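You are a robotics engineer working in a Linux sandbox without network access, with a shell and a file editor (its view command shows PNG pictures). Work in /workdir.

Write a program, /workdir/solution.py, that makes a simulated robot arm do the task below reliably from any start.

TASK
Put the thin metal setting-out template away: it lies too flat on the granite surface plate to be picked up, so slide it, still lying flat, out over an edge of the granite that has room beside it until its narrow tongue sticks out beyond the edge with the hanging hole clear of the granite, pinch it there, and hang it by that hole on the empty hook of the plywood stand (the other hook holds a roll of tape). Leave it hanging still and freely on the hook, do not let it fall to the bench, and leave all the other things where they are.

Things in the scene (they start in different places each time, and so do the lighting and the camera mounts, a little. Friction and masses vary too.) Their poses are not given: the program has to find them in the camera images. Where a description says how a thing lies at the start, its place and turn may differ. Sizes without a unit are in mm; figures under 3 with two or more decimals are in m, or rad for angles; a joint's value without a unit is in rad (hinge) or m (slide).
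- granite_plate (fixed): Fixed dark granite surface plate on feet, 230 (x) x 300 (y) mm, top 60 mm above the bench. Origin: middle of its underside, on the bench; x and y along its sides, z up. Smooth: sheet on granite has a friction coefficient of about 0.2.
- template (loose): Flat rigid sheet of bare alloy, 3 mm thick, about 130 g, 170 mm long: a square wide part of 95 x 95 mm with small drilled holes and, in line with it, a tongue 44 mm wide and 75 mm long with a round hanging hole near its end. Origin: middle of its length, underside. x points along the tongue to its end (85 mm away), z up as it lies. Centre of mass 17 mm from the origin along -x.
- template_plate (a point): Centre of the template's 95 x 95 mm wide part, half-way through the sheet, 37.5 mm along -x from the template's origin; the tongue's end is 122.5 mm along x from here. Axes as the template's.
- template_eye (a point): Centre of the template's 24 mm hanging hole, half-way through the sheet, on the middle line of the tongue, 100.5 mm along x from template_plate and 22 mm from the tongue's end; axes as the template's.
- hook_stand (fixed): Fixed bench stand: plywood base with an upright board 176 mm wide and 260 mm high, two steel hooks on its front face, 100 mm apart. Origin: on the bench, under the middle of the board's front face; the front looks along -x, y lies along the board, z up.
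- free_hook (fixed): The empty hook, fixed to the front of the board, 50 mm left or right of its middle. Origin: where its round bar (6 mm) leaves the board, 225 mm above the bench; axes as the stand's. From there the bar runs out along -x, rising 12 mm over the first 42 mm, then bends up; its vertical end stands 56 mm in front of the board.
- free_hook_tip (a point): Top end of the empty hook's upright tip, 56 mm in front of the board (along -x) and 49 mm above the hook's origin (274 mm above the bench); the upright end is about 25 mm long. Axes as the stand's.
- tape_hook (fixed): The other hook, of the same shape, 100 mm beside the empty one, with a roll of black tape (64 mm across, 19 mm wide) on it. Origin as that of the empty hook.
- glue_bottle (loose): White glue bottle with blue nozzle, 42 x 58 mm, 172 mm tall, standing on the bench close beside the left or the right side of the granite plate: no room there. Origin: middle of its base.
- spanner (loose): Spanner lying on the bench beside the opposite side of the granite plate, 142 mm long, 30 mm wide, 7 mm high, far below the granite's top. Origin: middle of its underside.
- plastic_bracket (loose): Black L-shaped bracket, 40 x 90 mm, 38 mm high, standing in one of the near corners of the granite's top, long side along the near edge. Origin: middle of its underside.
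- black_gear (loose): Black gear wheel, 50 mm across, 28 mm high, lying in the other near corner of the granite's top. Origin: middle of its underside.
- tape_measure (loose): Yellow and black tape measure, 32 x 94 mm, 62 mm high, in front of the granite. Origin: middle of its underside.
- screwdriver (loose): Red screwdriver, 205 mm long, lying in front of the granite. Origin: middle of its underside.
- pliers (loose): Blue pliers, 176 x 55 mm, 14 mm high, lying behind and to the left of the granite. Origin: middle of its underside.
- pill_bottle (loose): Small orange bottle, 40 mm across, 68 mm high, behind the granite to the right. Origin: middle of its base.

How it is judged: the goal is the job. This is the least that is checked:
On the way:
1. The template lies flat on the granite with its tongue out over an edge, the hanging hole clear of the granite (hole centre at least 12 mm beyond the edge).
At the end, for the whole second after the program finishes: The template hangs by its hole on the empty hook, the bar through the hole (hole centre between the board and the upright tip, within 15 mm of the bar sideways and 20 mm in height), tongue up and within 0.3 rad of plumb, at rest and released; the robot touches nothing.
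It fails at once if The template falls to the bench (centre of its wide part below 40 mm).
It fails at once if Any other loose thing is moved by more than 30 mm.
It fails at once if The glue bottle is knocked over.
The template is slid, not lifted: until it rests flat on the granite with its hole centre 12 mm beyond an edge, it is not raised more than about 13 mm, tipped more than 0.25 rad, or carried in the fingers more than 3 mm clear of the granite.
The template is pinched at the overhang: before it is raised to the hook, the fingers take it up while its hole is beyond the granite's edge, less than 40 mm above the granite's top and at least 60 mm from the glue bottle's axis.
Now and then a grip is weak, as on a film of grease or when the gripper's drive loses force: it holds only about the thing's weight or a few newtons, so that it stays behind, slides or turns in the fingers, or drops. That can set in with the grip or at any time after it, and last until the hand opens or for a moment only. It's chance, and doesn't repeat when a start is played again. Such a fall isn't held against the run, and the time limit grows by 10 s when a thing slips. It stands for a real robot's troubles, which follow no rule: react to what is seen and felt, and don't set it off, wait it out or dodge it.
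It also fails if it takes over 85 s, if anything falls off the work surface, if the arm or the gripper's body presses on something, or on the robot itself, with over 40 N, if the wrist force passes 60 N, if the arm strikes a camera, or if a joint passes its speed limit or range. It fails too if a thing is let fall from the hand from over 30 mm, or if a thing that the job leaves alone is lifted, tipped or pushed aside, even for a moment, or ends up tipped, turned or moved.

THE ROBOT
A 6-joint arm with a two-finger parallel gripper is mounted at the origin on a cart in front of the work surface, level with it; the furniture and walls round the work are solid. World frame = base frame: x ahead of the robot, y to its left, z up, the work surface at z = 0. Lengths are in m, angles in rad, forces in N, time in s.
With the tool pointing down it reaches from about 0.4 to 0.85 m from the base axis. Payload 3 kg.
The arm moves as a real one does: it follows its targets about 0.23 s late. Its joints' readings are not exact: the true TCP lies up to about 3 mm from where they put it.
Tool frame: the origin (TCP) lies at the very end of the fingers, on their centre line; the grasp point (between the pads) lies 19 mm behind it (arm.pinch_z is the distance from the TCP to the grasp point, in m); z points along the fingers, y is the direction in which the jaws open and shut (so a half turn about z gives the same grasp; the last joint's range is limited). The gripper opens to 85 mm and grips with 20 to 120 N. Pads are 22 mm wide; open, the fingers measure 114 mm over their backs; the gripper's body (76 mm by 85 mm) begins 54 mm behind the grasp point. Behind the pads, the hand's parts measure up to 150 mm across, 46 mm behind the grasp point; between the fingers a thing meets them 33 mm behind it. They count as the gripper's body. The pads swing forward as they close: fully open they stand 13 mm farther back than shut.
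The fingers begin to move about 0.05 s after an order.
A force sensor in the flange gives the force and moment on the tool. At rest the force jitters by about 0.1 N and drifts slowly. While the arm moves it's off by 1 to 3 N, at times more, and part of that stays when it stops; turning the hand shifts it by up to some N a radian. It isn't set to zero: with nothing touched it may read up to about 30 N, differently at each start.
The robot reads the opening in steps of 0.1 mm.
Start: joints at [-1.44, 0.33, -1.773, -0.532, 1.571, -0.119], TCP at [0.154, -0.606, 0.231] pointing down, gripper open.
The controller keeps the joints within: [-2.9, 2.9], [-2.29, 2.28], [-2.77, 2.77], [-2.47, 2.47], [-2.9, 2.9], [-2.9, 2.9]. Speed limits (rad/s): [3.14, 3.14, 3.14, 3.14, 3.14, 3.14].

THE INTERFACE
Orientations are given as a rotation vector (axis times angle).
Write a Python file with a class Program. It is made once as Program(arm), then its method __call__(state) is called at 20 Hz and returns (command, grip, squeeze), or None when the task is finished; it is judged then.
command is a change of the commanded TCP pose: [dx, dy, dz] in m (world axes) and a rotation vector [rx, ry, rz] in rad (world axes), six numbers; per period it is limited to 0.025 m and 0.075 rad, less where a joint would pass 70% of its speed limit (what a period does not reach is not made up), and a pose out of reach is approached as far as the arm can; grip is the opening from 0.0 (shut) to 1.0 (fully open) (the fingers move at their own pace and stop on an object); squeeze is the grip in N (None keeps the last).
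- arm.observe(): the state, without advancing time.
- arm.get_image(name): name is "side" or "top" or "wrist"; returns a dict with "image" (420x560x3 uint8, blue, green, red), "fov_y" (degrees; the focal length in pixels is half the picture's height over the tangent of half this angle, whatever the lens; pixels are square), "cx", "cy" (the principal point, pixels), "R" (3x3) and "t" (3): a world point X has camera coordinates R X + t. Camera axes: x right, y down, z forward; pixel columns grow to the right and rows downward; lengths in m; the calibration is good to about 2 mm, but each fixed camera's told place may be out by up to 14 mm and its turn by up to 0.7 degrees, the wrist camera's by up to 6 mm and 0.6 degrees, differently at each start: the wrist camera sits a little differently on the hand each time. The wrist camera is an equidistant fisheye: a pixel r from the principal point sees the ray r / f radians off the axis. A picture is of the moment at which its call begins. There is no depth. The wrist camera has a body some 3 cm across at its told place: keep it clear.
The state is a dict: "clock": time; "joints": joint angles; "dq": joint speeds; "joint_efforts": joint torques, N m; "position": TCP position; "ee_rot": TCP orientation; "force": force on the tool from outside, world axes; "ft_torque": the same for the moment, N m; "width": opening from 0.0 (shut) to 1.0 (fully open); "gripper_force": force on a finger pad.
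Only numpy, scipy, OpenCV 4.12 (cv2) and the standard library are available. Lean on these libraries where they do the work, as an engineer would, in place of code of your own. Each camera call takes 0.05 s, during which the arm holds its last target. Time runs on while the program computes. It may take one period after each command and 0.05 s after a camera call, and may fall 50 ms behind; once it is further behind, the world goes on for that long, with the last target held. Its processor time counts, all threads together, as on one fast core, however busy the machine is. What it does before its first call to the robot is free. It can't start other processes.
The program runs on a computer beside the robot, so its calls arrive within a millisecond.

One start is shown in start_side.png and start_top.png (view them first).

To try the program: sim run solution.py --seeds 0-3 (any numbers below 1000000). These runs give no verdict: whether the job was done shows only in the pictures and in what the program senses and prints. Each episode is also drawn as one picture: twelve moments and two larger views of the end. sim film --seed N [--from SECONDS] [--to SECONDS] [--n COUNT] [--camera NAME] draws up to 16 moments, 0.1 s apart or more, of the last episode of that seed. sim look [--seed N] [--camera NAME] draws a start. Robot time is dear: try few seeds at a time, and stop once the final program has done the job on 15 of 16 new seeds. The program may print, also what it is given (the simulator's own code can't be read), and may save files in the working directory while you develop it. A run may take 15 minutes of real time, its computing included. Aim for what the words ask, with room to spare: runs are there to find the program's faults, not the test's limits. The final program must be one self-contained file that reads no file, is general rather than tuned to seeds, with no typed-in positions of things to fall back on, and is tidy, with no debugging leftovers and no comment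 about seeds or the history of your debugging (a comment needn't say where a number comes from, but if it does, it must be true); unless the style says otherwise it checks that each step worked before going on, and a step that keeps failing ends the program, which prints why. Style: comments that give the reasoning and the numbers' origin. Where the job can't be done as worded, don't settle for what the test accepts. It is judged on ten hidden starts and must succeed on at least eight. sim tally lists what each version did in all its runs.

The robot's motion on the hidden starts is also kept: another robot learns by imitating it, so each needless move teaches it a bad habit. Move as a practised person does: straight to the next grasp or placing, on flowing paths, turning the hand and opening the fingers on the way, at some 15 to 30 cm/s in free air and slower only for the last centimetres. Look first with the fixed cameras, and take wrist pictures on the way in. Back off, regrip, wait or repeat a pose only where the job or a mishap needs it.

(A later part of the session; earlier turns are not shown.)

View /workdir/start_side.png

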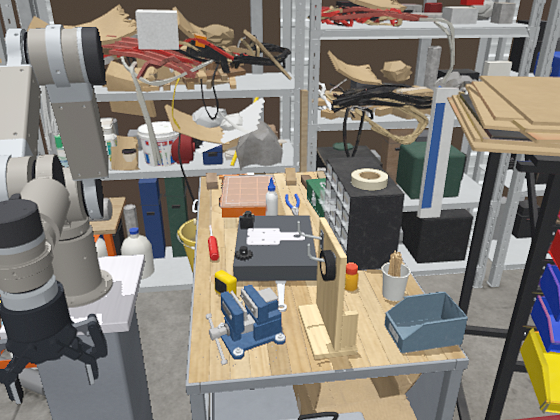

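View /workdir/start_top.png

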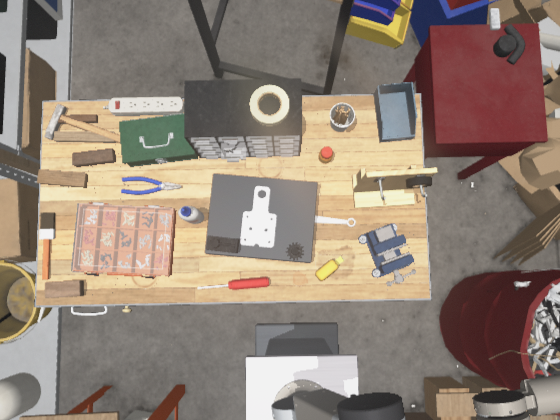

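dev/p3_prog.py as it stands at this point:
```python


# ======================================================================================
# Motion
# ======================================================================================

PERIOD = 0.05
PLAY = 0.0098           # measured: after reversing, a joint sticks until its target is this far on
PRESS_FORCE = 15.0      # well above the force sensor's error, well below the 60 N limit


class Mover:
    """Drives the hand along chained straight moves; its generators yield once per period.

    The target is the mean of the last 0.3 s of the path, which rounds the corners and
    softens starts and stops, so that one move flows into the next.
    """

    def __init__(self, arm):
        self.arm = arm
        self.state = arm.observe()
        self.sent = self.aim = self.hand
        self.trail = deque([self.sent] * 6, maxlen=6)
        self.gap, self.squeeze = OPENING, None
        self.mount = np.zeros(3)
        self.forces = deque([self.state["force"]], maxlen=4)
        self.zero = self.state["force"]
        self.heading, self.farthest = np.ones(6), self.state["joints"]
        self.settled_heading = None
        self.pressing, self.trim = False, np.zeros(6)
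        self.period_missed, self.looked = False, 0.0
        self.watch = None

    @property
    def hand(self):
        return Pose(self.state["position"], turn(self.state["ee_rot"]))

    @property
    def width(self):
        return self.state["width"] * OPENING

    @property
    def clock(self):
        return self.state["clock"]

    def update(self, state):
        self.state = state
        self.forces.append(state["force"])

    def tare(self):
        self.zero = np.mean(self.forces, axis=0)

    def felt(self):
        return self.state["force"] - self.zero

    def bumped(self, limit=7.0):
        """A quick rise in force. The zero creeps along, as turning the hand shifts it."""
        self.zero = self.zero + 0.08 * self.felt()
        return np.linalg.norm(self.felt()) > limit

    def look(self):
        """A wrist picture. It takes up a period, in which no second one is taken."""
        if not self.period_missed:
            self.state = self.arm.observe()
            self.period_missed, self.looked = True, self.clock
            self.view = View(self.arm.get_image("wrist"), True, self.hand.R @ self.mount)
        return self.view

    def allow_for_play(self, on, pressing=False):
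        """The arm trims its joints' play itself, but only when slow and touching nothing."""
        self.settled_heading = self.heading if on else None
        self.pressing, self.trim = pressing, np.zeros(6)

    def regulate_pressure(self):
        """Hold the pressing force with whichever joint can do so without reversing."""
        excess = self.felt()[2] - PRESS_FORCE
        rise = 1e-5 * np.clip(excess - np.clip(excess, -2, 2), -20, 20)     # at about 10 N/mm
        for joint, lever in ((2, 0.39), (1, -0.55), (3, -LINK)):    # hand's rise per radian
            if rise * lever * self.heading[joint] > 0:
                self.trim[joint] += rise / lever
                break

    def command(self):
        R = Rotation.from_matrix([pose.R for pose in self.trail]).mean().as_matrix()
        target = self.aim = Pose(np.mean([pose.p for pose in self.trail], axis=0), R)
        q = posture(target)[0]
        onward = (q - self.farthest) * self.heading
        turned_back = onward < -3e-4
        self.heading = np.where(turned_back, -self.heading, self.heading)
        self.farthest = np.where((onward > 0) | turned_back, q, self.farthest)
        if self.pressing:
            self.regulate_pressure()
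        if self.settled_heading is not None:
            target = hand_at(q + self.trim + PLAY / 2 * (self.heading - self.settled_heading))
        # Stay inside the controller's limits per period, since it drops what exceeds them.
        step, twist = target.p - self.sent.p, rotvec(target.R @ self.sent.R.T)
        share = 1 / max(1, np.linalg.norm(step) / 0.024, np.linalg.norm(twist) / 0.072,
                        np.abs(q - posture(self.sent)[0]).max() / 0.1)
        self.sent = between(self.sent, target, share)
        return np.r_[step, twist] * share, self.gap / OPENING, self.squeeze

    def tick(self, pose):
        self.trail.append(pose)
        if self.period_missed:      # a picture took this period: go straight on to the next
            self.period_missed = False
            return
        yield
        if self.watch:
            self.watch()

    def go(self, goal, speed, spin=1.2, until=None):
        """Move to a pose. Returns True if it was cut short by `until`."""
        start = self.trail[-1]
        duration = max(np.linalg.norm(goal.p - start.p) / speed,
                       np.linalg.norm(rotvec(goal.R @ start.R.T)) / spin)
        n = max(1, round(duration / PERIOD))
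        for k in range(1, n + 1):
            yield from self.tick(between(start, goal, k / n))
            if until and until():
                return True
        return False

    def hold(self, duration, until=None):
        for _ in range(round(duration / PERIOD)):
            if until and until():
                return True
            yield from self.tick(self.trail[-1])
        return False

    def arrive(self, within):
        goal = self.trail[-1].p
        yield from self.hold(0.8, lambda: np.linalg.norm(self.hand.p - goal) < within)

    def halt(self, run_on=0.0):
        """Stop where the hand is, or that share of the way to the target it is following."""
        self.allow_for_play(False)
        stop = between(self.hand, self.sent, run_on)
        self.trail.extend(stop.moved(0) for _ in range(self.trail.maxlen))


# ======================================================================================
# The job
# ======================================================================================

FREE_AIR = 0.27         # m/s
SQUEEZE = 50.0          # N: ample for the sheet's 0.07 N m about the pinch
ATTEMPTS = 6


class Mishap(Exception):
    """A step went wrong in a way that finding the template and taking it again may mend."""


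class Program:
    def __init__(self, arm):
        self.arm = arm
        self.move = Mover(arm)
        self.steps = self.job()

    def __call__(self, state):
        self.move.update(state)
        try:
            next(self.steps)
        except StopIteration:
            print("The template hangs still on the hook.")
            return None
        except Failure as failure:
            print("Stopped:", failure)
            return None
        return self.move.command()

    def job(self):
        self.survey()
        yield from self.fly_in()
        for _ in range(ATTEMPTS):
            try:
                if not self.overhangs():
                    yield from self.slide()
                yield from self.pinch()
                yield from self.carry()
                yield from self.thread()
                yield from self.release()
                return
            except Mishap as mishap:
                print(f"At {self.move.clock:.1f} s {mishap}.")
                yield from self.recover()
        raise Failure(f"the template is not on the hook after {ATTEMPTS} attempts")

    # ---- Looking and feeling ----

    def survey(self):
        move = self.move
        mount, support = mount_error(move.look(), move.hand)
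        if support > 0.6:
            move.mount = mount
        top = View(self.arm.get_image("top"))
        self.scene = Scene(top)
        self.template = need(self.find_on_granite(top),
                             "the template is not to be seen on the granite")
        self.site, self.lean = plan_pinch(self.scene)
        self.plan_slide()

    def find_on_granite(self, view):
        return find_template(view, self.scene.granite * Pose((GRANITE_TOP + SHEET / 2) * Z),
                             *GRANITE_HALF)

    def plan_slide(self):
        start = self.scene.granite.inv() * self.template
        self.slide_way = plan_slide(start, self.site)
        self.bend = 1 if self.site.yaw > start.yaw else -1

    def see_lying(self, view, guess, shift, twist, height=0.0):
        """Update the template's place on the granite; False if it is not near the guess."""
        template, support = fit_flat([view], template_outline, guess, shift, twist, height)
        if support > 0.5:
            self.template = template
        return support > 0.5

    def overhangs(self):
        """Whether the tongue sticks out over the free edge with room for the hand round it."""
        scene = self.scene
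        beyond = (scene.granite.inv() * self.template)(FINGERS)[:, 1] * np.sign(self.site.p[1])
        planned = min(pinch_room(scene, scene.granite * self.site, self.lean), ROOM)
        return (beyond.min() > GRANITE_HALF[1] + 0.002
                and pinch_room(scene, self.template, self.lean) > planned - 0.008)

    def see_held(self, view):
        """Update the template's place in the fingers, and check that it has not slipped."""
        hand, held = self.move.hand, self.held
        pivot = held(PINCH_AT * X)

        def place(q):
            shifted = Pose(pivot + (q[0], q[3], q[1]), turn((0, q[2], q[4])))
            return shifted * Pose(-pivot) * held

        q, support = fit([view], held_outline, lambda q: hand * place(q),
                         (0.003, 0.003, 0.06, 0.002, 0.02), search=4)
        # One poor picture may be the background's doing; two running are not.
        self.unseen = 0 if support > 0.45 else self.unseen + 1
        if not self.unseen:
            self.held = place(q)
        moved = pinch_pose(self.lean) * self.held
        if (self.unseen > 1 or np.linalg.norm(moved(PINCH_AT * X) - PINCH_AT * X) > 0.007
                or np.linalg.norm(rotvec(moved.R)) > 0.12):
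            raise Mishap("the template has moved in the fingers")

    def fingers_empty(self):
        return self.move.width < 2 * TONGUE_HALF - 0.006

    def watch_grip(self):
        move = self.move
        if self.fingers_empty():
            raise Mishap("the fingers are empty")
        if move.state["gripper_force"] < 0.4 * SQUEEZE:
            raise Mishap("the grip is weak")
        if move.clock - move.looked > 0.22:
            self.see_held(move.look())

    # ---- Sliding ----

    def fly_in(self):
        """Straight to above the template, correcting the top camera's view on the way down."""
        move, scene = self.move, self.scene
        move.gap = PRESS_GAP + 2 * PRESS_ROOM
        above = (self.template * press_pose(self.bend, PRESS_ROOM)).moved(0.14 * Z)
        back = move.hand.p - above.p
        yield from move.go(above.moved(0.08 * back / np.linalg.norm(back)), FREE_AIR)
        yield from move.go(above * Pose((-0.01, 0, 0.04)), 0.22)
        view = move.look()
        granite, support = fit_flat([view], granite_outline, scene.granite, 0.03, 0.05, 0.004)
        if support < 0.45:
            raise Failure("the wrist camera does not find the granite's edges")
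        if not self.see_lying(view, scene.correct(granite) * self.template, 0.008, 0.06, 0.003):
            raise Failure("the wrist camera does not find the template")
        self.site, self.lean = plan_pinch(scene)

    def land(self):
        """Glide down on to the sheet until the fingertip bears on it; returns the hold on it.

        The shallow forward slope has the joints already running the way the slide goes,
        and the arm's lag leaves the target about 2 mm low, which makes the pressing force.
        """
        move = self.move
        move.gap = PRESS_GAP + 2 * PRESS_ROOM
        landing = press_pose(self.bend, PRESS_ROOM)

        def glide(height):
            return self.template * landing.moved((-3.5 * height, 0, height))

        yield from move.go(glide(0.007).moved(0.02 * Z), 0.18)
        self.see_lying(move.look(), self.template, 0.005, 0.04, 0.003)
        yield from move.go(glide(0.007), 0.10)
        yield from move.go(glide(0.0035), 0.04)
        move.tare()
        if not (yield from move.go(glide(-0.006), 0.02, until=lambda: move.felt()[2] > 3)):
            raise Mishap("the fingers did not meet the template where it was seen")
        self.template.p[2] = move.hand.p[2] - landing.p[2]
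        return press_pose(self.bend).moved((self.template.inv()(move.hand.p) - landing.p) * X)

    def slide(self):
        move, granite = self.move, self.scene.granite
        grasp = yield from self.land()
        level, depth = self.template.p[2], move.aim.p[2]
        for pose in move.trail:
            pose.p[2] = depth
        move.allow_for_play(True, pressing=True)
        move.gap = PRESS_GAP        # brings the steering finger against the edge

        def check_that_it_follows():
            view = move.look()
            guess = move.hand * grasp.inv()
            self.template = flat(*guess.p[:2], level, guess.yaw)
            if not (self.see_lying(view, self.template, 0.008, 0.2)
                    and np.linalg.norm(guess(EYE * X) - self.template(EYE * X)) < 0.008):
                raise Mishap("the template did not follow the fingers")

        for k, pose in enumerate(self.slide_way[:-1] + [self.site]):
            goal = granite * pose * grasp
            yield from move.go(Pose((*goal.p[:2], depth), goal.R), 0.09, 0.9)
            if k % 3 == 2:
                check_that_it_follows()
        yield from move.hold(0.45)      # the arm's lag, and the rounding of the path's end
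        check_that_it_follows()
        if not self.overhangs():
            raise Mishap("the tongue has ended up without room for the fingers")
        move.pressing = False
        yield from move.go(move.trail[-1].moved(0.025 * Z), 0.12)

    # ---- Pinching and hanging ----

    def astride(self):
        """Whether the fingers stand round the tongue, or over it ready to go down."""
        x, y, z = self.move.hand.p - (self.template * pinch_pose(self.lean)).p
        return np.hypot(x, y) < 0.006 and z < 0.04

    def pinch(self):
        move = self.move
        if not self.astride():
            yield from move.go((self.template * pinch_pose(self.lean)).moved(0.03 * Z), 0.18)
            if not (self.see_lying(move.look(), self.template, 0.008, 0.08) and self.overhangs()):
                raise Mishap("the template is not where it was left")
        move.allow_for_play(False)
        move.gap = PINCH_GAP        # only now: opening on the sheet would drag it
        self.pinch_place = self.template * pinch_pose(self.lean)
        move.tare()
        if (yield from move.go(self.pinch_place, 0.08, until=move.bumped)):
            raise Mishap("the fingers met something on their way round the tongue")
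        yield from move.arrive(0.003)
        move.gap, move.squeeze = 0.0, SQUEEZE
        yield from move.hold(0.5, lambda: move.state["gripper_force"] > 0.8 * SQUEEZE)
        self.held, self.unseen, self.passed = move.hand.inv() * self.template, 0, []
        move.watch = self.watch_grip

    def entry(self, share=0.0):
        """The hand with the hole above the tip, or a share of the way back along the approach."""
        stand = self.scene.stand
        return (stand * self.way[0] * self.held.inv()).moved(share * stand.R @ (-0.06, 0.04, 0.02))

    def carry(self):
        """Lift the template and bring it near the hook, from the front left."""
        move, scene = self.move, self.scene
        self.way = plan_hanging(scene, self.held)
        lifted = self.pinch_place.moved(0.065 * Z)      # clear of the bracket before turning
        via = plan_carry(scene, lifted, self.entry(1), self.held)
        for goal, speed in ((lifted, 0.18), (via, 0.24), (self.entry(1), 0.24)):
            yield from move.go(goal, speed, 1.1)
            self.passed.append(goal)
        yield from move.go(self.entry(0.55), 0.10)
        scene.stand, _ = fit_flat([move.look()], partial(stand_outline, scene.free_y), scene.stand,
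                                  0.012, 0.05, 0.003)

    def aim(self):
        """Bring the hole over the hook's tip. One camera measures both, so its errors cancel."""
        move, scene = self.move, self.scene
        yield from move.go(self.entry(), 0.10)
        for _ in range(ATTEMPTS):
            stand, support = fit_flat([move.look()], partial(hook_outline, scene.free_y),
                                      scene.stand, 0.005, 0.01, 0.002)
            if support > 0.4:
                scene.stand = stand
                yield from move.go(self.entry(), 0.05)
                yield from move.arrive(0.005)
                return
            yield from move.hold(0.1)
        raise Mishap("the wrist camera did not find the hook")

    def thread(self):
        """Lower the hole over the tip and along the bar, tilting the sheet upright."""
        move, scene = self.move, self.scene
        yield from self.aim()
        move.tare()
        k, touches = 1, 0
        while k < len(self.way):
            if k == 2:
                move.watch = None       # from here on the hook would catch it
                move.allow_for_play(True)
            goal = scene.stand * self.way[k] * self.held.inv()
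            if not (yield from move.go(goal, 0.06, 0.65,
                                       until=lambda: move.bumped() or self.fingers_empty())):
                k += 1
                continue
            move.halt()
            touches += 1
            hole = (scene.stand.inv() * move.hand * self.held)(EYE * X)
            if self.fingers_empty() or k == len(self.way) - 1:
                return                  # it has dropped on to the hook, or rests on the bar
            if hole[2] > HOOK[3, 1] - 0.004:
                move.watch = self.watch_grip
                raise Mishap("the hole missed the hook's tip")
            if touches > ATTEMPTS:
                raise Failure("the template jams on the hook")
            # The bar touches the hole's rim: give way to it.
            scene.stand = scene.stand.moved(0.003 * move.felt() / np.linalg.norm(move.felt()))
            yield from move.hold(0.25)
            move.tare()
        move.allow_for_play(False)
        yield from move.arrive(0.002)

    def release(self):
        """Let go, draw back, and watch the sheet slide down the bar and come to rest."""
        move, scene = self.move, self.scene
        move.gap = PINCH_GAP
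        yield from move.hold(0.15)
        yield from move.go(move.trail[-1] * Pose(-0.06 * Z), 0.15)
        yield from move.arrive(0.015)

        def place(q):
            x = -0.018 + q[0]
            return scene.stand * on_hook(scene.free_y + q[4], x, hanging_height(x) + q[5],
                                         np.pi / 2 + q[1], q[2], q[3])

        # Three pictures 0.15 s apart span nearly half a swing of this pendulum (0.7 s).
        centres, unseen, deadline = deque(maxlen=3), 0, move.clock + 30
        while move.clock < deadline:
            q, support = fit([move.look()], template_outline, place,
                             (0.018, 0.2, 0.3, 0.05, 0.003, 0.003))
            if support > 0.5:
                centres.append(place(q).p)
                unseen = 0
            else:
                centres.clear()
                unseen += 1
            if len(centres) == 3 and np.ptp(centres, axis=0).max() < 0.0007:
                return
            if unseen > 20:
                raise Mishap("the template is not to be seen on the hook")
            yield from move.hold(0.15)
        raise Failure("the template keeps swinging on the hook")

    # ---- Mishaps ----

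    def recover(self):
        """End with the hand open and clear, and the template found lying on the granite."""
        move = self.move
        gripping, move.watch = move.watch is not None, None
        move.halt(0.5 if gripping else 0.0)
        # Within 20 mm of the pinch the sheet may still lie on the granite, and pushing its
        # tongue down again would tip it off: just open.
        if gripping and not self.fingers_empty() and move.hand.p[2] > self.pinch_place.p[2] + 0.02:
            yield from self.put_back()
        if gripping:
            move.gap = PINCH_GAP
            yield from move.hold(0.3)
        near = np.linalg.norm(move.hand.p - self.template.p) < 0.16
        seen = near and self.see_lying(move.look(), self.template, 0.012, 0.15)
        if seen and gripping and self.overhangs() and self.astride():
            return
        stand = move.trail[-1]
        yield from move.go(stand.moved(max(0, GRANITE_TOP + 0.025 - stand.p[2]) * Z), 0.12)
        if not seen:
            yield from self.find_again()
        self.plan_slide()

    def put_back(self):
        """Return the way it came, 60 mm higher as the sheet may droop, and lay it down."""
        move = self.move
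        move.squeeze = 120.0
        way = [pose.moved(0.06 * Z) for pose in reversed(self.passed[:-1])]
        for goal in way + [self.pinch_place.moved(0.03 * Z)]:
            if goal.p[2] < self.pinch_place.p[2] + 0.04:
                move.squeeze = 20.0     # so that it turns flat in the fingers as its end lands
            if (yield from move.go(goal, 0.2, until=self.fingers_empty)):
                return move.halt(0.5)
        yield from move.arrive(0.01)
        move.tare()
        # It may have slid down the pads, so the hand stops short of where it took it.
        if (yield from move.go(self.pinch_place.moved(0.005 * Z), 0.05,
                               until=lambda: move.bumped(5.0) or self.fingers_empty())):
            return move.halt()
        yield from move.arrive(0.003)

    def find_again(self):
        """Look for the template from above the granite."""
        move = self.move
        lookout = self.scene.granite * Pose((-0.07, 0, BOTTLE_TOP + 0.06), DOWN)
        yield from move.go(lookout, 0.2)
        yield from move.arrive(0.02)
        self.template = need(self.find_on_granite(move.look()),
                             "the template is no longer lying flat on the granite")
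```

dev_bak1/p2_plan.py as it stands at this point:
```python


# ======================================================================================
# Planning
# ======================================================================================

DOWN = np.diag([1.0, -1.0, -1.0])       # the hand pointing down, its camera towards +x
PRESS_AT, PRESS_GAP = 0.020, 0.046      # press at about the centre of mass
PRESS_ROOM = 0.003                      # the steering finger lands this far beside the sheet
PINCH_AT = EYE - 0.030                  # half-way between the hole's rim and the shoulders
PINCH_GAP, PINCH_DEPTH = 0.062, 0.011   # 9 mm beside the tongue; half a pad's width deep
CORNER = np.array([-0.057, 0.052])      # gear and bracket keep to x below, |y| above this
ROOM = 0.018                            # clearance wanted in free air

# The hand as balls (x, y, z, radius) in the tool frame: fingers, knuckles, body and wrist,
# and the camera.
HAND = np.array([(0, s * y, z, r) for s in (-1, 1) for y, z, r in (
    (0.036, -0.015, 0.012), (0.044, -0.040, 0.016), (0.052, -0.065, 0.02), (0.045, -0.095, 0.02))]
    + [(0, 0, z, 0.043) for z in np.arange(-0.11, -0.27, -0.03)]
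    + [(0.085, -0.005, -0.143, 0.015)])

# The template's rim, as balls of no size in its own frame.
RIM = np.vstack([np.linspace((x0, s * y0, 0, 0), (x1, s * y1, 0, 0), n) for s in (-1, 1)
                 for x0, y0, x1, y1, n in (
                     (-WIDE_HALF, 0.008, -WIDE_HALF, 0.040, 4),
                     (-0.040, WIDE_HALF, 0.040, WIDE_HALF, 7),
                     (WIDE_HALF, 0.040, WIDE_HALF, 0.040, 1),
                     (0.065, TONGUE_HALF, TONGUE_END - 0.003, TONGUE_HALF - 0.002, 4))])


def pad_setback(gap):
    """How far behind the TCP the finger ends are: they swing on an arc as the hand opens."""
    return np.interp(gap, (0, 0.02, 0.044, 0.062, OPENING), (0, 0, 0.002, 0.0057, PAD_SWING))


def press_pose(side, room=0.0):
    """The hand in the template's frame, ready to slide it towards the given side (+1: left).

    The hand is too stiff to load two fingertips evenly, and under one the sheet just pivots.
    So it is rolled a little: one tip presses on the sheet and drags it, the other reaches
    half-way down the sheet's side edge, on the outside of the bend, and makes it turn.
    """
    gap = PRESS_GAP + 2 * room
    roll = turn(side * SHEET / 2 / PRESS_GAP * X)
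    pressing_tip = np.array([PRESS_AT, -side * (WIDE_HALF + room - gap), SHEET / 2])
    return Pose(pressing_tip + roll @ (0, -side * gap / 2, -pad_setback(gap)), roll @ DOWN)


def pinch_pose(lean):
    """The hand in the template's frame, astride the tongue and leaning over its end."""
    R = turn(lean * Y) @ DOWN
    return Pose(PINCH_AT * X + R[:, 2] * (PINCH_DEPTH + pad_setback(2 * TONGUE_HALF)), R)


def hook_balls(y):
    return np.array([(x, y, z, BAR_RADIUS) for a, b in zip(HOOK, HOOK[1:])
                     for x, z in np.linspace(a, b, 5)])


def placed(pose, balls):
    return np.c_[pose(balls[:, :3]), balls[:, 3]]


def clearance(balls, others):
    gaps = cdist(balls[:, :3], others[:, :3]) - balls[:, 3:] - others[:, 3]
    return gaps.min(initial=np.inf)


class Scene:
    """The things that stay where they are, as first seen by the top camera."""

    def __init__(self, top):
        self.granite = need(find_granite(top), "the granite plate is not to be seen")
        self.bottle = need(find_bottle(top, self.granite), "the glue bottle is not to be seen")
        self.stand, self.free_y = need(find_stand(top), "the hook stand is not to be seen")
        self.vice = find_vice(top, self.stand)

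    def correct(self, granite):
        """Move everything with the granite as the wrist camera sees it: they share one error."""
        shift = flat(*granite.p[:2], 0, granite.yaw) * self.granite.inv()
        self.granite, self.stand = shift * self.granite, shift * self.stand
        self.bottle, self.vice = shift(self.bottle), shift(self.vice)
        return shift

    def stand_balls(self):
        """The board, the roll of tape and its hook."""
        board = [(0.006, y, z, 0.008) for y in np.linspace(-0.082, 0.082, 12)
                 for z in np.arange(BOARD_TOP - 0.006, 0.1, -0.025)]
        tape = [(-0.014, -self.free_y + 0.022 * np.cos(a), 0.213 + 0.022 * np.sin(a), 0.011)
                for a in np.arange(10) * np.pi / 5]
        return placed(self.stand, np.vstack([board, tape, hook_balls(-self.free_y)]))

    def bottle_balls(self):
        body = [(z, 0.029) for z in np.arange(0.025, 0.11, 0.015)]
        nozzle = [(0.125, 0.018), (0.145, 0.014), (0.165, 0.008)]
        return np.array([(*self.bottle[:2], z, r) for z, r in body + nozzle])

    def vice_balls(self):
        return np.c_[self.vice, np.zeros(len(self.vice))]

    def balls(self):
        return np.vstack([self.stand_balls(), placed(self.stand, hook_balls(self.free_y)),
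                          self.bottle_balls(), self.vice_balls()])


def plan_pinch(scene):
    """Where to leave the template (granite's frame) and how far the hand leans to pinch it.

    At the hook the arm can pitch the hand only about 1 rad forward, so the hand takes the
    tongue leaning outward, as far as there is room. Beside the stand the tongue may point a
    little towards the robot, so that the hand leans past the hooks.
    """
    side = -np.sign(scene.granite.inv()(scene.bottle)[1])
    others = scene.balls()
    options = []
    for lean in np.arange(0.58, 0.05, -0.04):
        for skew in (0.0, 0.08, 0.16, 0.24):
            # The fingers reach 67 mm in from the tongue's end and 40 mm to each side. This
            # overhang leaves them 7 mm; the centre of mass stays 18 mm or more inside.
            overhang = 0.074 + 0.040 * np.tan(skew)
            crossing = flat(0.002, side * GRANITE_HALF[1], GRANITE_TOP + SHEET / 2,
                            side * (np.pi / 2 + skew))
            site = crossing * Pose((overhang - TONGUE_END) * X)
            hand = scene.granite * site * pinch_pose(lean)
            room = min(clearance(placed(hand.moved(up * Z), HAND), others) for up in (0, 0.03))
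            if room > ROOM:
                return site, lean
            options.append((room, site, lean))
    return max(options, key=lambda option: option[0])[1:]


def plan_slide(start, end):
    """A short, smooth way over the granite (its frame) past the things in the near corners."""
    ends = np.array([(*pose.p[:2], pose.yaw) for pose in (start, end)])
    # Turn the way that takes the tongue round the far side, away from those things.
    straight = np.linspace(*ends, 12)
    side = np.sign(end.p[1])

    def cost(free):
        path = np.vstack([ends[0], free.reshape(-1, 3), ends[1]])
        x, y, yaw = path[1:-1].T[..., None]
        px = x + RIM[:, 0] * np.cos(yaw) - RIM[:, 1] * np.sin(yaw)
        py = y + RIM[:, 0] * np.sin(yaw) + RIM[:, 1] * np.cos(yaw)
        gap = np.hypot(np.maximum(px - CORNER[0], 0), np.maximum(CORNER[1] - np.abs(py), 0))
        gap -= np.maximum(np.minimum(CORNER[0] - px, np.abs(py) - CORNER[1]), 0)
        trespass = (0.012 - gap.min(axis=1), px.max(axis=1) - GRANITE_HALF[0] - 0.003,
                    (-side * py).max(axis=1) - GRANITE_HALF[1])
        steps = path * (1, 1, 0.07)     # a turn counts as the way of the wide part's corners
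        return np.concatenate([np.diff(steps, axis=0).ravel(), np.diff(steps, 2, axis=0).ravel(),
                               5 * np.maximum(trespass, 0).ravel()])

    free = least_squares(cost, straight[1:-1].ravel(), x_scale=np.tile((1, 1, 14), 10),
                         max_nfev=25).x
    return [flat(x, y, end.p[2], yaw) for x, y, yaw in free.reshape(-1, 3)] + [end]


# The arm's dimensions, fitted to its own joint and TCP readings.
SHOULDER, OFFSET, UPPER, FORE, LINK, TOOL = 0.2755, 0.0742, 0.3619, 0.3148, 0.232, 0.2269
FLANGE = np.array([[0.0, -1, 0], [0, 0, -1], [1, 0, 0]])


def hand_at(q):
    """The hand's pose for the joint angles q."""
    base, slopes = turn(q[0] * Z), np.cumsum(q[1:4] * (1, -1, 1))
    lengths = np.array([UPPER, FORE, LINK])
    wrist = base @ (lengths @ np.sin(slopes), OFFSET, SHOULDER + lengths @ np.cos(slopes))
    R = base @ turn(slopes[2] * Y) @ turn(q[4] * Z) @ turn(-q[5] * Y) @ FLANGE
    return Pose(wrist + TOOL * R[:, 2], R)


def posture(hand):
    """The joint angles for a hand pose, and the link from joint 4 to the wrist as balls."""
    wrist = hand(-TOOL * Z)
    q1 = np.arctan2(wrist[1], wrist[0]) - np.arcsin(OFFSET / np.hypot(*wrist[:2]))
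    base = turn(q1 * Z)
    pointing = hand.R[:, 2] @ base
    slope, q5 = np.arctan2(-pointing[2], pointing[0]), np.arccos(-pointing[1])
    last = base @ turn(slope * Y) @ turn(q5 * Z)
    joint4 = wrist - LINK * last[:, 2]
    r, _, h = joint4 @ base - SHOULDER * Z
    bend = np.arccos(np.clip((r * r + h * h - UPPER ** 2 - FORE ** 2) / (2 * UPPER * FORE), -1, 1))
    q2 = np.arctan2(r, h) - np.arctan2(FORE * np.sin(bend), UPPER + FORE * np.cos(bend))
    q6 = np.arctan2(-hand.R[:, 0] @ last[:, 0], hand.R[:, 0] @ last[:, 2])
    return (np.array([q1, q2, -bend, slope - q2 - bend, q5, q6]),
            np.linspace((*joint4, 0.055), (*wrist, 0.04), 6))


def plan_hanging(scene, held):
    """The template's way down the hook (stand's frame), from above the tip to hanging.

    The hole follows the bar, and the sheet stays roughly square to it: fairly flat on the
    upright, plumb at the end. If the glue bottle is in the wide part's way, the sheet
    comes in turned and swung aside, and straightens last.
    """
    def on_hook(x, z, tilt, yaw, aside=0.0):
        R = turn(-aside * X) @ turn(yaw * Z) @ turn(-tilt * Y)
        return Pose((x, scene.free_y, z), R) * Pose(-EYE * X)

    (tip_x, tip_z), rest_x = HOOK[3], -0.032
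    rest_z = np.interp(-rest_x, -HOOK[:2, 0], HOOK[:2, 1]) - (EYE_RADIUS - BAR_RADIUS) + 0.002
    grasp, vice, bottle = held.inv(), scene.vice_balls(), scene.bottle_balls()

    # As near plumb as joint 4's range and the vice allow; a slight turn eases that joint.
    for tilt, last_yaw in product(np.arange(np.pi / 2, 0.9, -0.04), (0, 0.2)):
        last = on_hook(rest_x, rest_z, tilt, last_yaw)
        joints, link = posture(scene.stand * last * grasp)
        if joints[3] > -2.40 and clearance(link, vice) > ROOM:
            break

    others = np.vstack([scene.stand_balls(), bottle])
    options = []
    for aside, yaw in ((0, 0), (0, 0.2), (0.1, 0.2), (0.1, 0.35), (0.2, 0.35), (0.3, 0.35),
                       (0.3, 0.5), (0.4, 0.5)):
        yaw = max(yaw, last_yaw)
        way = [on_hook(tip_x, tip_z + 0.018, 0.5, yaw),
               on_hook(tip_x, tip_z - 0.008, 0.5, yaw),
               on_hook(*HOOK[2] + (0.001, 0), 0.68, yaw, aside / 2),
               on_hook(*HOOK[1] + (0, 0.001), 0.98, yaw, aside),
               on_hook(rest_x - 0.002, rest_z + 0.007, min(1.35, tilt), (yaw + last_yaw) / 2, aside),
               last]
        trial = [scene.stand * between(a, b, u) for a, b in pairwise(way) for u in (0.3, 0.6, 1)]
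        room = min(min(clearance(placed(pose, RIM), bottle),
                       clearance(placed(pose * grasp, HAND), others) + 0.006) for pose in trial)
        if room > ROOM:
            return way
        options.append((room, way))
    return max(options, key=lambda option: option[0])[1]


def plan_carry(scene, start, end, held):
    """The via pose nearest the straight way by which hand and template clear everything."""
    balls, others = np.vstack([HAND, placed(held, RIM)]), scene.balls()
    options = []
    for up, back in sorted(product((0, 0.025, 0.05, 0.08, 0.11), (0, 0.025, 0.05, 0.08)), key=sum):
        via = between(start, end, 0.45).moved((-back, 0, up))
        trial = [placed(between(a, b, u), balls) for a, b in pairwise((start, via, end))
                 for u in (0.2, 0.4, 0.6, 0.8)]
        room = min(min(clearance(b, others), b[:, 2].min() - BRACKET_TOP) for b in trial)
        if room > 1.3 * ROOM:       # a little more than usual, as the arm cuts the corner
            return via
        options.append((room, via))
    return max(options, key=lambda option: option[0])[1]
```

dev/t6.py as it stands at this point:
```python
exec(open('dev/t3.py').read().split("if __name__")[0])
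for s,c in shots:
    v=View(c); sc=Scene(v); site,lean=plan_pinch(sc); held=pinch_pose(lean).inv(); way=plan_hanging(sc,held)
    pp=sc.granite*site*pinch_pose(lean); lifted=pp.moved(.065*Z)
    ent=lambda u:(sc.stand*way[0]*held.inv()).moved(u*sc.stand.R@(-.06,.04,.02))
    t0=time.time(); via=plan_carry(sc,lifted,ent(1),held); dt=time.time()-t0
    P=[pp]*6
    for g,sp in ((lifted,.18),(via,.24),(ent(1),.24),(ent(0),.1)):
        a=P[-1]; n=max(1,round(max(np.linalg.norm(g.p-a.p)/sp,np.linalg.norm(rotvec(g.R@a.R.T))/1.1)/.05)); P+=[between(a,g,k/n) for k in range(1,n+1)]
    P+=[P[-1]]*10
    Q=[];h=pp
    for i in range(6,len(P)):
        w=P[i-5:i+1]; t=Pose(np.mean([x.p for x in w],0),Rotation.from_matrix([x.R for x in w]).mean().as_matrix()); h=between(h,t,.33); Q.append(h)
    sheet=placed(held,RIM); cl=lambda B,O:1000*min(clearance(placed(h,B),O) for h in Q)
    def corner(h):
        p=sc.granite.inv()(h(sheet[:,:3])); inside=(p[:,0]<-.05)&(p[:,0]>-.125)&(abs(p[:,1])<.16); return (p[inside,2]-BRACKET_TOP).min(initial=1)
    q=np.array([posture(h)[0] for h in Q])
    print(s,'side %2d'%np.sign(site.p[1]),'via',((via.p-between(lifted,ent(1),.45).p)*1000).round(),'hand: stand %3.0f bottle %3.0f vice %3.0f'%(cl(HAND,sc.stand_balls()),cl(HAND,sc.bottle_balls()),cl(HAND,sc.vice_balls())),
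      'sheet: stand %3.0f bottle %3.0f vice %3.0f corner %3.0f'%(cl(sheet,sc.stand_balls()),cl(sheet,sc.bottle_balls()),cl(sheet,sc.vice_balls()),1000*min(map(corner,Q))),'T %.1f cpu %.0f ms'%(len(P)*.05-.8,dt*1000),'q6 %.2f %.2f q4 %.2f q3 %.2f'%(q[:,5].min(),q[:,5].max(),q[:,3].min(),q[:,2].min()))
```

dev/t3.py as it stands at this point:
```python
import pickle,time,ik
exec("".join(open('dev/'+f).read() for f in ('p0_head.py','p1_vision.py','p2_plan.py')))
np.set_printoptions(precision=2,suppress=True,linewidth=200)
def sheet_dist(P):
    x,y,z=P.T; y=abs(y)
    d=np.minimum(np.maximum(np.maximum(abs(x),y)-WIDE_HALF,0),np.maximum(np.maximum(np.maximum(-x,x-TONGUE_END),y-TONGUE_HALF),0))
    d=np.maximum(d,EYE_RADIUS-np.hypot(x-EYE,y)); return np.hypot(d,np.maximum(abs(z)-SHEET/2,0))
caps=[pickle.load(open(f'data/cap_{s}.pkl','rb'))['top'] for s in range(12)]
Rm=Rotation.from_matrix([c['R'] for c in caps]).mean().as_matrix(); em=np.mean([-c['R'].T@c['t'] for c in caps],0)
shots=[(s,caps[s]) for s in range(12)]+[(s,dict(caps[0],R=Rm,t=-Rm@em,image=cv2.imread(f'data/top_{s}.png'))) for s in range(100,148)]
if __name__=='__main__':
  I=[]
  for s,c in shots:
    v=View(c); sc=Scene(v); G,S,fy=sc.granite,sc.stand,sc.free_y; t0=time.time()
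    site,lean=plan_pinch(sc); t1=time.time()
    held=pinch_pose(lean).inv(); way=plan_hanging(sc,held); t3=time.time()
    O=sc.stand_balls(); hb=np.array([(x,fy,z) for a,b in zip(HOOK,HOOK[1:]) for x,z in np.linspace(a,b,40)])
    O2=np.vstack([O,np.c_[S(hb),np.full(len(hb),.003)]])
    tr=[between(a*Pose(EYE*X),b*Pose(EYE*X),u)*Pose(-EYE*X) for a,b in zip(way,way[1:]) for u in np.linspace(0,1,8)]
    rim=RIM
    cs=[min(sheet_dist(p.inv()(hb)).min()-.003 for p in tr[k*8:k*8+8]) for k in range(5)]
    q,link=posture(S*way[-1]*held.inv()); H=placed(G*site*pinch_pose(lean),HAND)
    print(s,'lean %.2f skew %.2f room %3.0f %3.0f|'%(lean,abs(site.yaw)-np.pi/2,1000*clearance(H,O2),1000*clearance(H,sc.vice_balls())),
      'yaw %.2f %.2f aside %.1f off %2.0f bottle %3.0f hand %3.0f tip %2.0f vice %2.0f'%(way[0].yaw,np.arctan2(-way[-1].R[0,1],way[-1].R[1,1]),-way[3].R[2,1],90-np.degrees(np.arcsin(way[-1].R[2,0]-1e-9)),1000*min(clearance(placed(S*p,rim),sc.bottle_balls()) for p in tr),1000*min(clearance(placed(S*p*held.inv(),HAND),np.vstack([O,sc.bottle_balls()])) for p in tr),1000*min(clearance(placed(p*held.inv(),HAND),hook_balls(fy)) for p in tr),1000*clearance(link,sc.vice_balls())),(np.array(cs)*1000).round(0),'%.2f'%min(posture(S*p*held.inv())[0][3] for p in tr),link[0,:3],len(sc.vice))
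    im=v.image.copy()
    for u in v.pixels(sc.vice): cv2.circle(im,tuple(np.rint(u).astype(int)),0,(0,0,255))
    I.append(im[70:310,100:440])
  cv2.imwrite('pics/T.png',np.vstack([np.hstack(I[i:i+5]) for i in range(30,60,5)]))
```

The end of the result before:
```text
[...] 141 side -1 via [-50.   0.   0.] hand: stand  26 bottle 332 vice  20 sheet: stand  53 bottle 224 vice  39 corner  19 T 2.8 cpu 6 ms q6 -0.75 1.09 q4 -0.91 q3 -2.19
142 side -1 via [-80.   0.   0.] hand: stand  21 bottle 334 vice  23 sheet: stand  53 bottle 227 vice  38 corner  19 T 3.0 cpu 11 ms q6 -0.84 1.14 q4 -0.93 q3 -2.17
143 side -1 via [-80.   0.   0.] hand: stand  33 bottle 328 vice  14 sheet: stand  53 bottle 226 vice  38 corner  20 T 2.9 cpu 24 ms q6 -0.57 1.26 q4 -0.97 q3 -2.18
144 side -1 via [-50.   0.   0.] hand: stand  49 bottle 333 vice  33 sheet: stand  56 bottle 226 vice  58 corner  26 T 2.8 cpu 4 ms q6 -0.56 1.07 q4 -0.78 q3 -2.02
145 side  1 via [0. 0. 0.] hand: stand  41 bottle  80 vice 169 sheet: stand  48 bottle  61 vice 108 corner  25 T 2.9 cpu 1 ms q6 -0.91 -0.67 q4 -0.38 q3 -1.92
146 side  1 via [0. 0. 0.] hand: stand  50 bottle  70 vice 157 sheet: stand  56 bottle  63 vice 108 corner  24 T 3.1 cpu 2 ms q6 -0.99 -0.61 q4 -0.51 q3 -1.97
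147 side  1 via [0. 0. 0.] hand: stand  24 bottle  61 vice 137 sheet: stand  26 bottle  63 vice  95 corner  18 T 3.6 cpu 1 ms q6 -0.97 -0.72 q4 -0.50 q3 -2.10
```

```bash
cd /workdir && python3 - <<'EOF'
p=open('dev/p3_prog.py').read()
p=p.replace("0 if support > 0.45 else self.unseen","0 if support > 0.52 else self.unseen")
open('dev/p3_prog.py','w').write(p)
p=open('dev/p2_plan.py').read()
p=p.replace('''        trial = [placed(between(a, b, u), balls) for a, b in pairwise((start, via, end))
                 for u in (0.2, 0.4, 0.6, 0.8)]
        room = min(min(clearance(b, others), b[:, 2].min() - BRACKET_TOP) for b in trial)
''','''        trial = np.vstack([placed(between(a, b, u), balls) for a, b in pairwise((start, via, end))
                           for u in np.linspace(0.2, 0.95, 7)])
        room = min(clearance(trial, others), trial[:, 2].min() - BRACKET_TOP)
''')
open('dev/p2_plan.py','w').write(p)
EOF
export OMP_NUM_THREADS=1; python3 dev/t6.py | cut -c1-130 | awk '{print}' | sed -n '1,60p' | grep -E "side  1|cpu [2-9][0-9]"
cat > dev/t7.py <<'EOF'
exec(open('dev/t3.py').read().split("if __name__")[0])
R=[]
for s,c in shots:
    v=View(c); sc=Scene(v); site,lean=plan_pinch(sc); G=sc.granite
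    T=find_template(v,G*Pose((GRANITE_TOP+SHEET/2)*Z),*GRANITE_HALF); st=G.inv()*T; way=[st]+plan_slide(st,site); b=np.sign(site.yaw-st.yaw)
    B=[placed(G*w*press_pose(b),HAND) for w in way]; A=np.vstack(B)
    gx=G.inv()(A[:,:3])
    low=A[:,2]-A[:,3]<BRACKET_TOP+.005
    gap=np.hypot(np.maximum(gx[:,0]-CORNER[0],0),np.maximum(CORNER[1]-abs(gx[:,1]),0))-A[:,3]
    R.append(((A[:,0]+A[:,3]).max(),s)); 
    print(s,'gx %.3f max x %.3f  fixed %3.0f corner %3.0f'%(G.p[0],R[-1][0],1000*clearance(A,sc.balls()),1000*gap[low].min()), A[np.argmax(A[:,0]+A[:,3])])
    im=v.image.copy()
    for u in v.pixels(A[:,:3]*[1,1,1]+A[:,3:]*[1,0,0]): cv2.circle(im,tuple(np.rint(u).astype(int)),0,(0,0,255))
    R[-1]+=(cv2.resize(im[60:260,150:400],None,fx=2,fy=2),)
R.sort(key=lambda r:-r[0]); print([r[:2] for r in R[:6]])
cv2.imwrite('pics/T.png',np.vstack([np.hstack([r[2] for r in R[i:i+3]]) for i in (0,3)]))
EOF
python3 dev/t7.py
```

View /workdir/pics/T.png

```text
0 side  1 via [0. 0. 0.] hand: stand  44 bottle  74 vice 157 sheet: stand  53 bottle  49 vice 108 corner  24 T 3.0 cpu 3 ms q6 -0.
6 side  1 via [0. 0. 0.] hand: stand  36 bottle  62 vice 150 sheet: stand  32 bottle  42 vice  95 corner  24 T 3.2 cpu 2 ms q6 -1.
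7 side  1 via [0. 0. 0.] hand: stand  50 bottle  73 vice 158 sheet: stand  56 bottle  61 vice 108 corner  19 T 3.0 cpu 3 ms q6 -0.
10 side  1 via [0. 0. 0.] hand: stand  44 bottle  75 vice 163 sheet: stand  53 bottle  60 vice 108 corner  24 T 3.0 cpu 2 ms q6 -0
100 side  1 via [0. 0. 0.] hand: stand  41 bottle  87 vice 171 sheet: stand  48 bottle  56 vice 100 corner  25 T 2.8 cpu 2 ms q6 -
101 side  1 via [0. 0. 0.] hand: stand  41 bottle  79 vice 162 sheet: stand  48 bottle  44 vice  96 corner  29 T 2.9 cpu 3 ms q6 -
102 side  1 via [0. 0. 0.] hand: stand  41 bottle  83 vice 177 sheet: stand  48 bottle  54 vice 108 corner  25 T 2.9 cpu 2 ms q6 -
105 side  1 via [0. 0. 0.] hand: stand  41 bottle  79 vice 178 sheet: stand  48 bottle  51 vice 108 corner  25 T 2.9 cpu 2 ms q6 -
106 side  1 via [0. 0. 0.] hand: stand  41 bottle  79 vice 160 sheet: stand  48 bottle  48 vice  91 corner  25 T 2.9 cpu 2 ms q6 -
109 side  1 via [0. 0. 0.] hand: stand  37 bottle  55 vice 141 sheet: stand  36 bottle  49 vice  95 corner  24 T 3.4 cpu 3 ms q6 -
110 side  1 via [0. 0. 0.] hand: stand  41 bottle  57 vice 141 sheet: stand  35 bottle  41 vice  96 corner  24 T 3.3 cpu 3 ms q6 -
113 side -1 via [-80.   0.   0.] hand: stand  26 bottle 327 vice  19 sheet: stand  53 bottle 220 vice  53 corner  20 T 2.9 cpu 40 
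118 side  1 via [0. 0. 0.] hand: stand  31 bottle  62 vice 147 sheet: stand  32 bottle  63 vice 102 corner  24 T 3.4 cpu 2 ms q6 -
120 side  1 via [0. 0. 0.] hand: stand  44 bottle  74 vice 162 sheet: stand  53 bottle  53 vice 102 corner  24 T 3.0 cpu 2 ms q6 -
122 side  1 via [0. 0. 0.] hand: stand  49 bottle  59 vice 148 sheet: stand  44 bottle  31 vice  92 corner  28 T 3.3 cpu 2 ms q6 -
124 side  1 via [0. 0. 0.] hand: stand  32 bottle  63 vice 149 sheet: stand  32 bottle  15 vice  85 corner  28 T 3.4 cpu 2 ms q6 -
127 side -1 via [-80.   0.   0.] hand: stand  22 bottle 334 vice  53 sheet: stand  56 bottle 228 vice  64 corner  20 T 2.8 cpu 40 
128 side -1 via [-80.   0.   0.] hand: stand  29 bottle 330 vice  38 sheet: stand  56 bottle 223 vice  71 corner  20 T 2.7 cpu 20 
130 side  1 via [0. 0. 0.] hand: stand  44 bottle  74 vice 161 sheet: stand  53 bottle  54 vice 101 corner  24 T 3.0 cpu 2 ms q6 -
136 side  1 via [0. 0. 0.] hand: stand  44 bottle  77 vice 167 sheet: stand  53 bottle  72 vice 106 corner  24 T 3.0 cpu 2 ms q6 -
138 side  1 via [0. 0. 0.] hand: stand  40 bottle  87 vice 164 sheet: stand  38 bottle  45 vice  92 corner  25 T 2.8 cpu 2 ms q6 -
143 side -1 via [-80.   0.   0.] hand: stand  33 bottle 328 vice  14 sheet: stand  53 bottle 226 vice  38 corner  20 T 2.9 cpu 43 
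145 side  1 via [0. 0. 0.] hand: stand  41 bottle  80 vice 169 sheet: stand  48 bottle  61 vice 108 corner  25 T 2.9 cpu 2 ms q6 -
146 side  1 via [0. 0. 0.] hand: stand  50 bottle  70 vice 157 sheet: stand  56 bottle  63 vice 108 corner  24 T 3.1 cpu 2 ms q6 -
147 side  1 via [0. 0. 0.] hand: stand  24 bottle  61 vice 137 sheet: stand  26 bottle  63 vice  95 corner  18 T 3.6 cpu 2 ms q6 -
0 gx 0.563 max x 0.681  fixed 100 corner  25 [0.67 0.14 0.2  0.01]
1 gx 0.509 max x 0.629  fixed  66 corner  25 [0.61 0.07 0.2  0.01]
2 gx 0.536 max x 0.678  fixed  55 corner   0 [ 0.66 -0.07  0.2   0.01]
3 gx 0.563 max x 0.672  fixed  22 corner  14 [0.66 0.03 0.2  0.01]
4 gx 0.525 max x 0.625  fixed  50 corner  27 [0.61 0.04 0.12 0.02]
5 gx 0.528 max x 0.657  fixed  48 corner  21 [0.64 0.02 0.2  0.01]
6 gx 0.553 max x 0.663  fixed  74 corner  25 [0.64 0.11 0.12 0.02]
7 gx 0.571 max x 0.683  fixed  98 corner  24 [0.66 0.14 0.12 0.02]
8 gx 0.562 max x 0.686  fixed  54 corner   0 [0.67 0.06 0.2  0.01]
9 gx 0.553 max x 0.680  fixed  70 corner  -0 [0.67 0.05 0.2  0.01]
10 gx 0.551 max x 0.666  fixed  54 corner  25 [0.65 0.16 0.12 0.02]
11 gx 0.504 max x 0.627  fixed  80 corner  25 [0.61 0.04 0.2  0.01]
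100 gx 0.542 max x 0.659  fixed  85 corner  25 [0.64 0.13 0.12 0.02]
101 gx 0.526 max x 0.656  fixed  69 corner   1 [0.64 0.13 0.2  0.01]
102 gx 0.541 max x 0.656  fixed  44 corner  25 [0.64 0.08 0.2  0.01]
103 gx 0.549 max x 0.673  fixed  65 corner  18 [0.66 0.06 0.2  0.01]
104 gx 0.551 max x 0.681  fixed  32 corner   4 [ 0.67 -0.01  0.2   0.01]
105 gx 0.577 max x 0.689  fixed  68 corner  25 [0.67 0.12 0.12 0.02]
106 gx 0.543 max x 0.666  fixed  69 corner  15 [0.65 0.09 0.2  0.01]
107 gx 0.566 max x 0.700  fixed  39 corner   0 [ 0.69 -0.03  0.2   0.01]
108 gx 0.522 max x 0.633  fixed  68 corner  25 [0.62 0.03 0.2  0.01]
109 gx 0.533 max x 0.665  fixed 113 corner  24 [0.65 0.18 0.2  0.01]
110 gx 0.535 max x 0.660  fixed  79 corner  25 [0.65 0.12 0.2  0.01]
111 gx 0.559 max x 0.696  fixed  28 corner  20 [ 0.68 -0.11  0.2   0.01]
112 gx 0.534 max x 0.668  fixed  39 corner  13 [ 0.65 -0.06  0.2   0.01]
113 gx 0.570 max x 0.669  fixed  29 corner  28 [0.65 0.06 0.2  0.01]
114 gx 0.535 max x 0.666  fixed  94 corner  25 [0.65 0.06 0.2  0.01]
115 gx 0.526 max x 0.634  fixed  62 corner  25 [0.61 0.01 0.12 0.02]
116 gx 0.559 max x 0.664  fixed  68 corner  27 [0.64 0.01 0.12 0.02]
117 gx 0.576 max x 0.686  fixed  48 corner  28 [ 0.67 -0.02  0.2   0.01]
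118 gx 0.557 max x 0.669  fixed  51 corner  25 [0.65 0.22 0.12 0.02]
119 gx 0.542 max x 0.644  fixed  60 corner  28 [0.62 0.06 0.12 0.02]
120 gx 0.560 max x 0.682  fixed  76 corner  20 [0.67 0.14 0.2  0.01]
121 gx 0.557 max x 0.676  fixed  28 corner  28 [0.66 0.01 0.2  0.01]
122 gx 0.542 max x 0.674  fixed 104 corner   3 [0.66 0.17 0.2  0.01]
123 gx 0.545 max x 0.664  fixed  56 corner  25 [0.65 0.03 0.2  0.01]
124 gx 0.519 max x 0.651  fixed 105 corner   6 [0.64 0.1  0.2  0.01]
125 gx 0.580 max x 0.703  fixed  40 corner -16 [0.69 0.04 0.2  0.01]
126 gx 0.576 max x 0.686  fixed  50 corner  28 [0.67 0.1  0.2  0.01]
127 gx 0.578 max x 0.715  fixed  17 corner  10 [ 0.7  -0.03  0.2   0.01]
128 gx 0.584 max x 0.708  fixed  40 corner -16 [0.69 0.05 0.2  0.01]
129 gx 0.511 max x 0.622  fixed  51 corner  27 [ 0.6  -0.04  0.12  0.02]
130 gx 0.569 max x 0.688  fixed  70 corner  25 [0.67 0.12 0.2  0.01]
131 gx 0.569 max x 0.679  fixed  46 corner  10 [0.66 0.05 0.2  0.01]
132 gx 0.577 max x 0.691  fixed  80 corner  30 [0.67 0.02 0.12 0.02]
133 gx 0.515 max x 0.650  fixed  74 corner   7 [0.64 0.01 0.2  0.01]
134 gx 0.509 max x 0.636  fixed  54 corner   8 [0.62 0.04 0.2  0.01]
135 gx 0.572 max x 0.694  fixed  70 corner  -3 [0.68 0.04 0.2  0.01]
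136 gx 0.575 max x 0.708  fixed  96 corner  13 [0.69 0.16 0.2  0.01]
137 gx 0.534 max x 0.647  fixed  57 corner  27 [ 0.63 -0.    0.2   0.01]
138 gx 0.560 max x 0.689  fixed 101 corner  16 [0.67 0.06 0.2  0.01]
139 gx 0.542 max x 0.648  fixed  93 corner  25 [0.63 0.07 0.2  0.01]
140 gx 0.560 max x 0.664  fixed  73 corner  27 [0.65 0.09 0.2  0.01]
141 gx 0.528 max x 0.635  fixed  56 corner  25 [0.62 0.04 0.2  0.01]
142 gx 0.530 max x 0.636  fixed  49 corner  28 [0.62 0.07 0.2  0.01]
143 gx 0.578 max x 0.704  fixed  17 corner   6 [ 0.69 -0.04  0.2   0.01]
144 gx 0.544 max x 0.686  fixed  56 corner  12 [ 0.67 -0.02  0.2   0.01]
145 gx 0.573 max x 0.689  fixed  86 corner  25 [0.67 0.18 0.12 0.02]
146 gx 0.561 max x 0.674  fixed  55 corner  25 [0.66 0.12 0.2  0.01]
147 gx 0.552 max x 0.660  fixed  64 corner  25 [0.65 0.16 0.2  0.01]
[(np.float64(0.7152994671285403), 127), (np.float64(0.7084656993149008), 128), (np.float64(0.7079508025199671), 136), (np.float64(0.7037915953981647), 143), (np.float64(0.7028315245478747), 125), (np.float64(0.7003406577553298), 107)]
```

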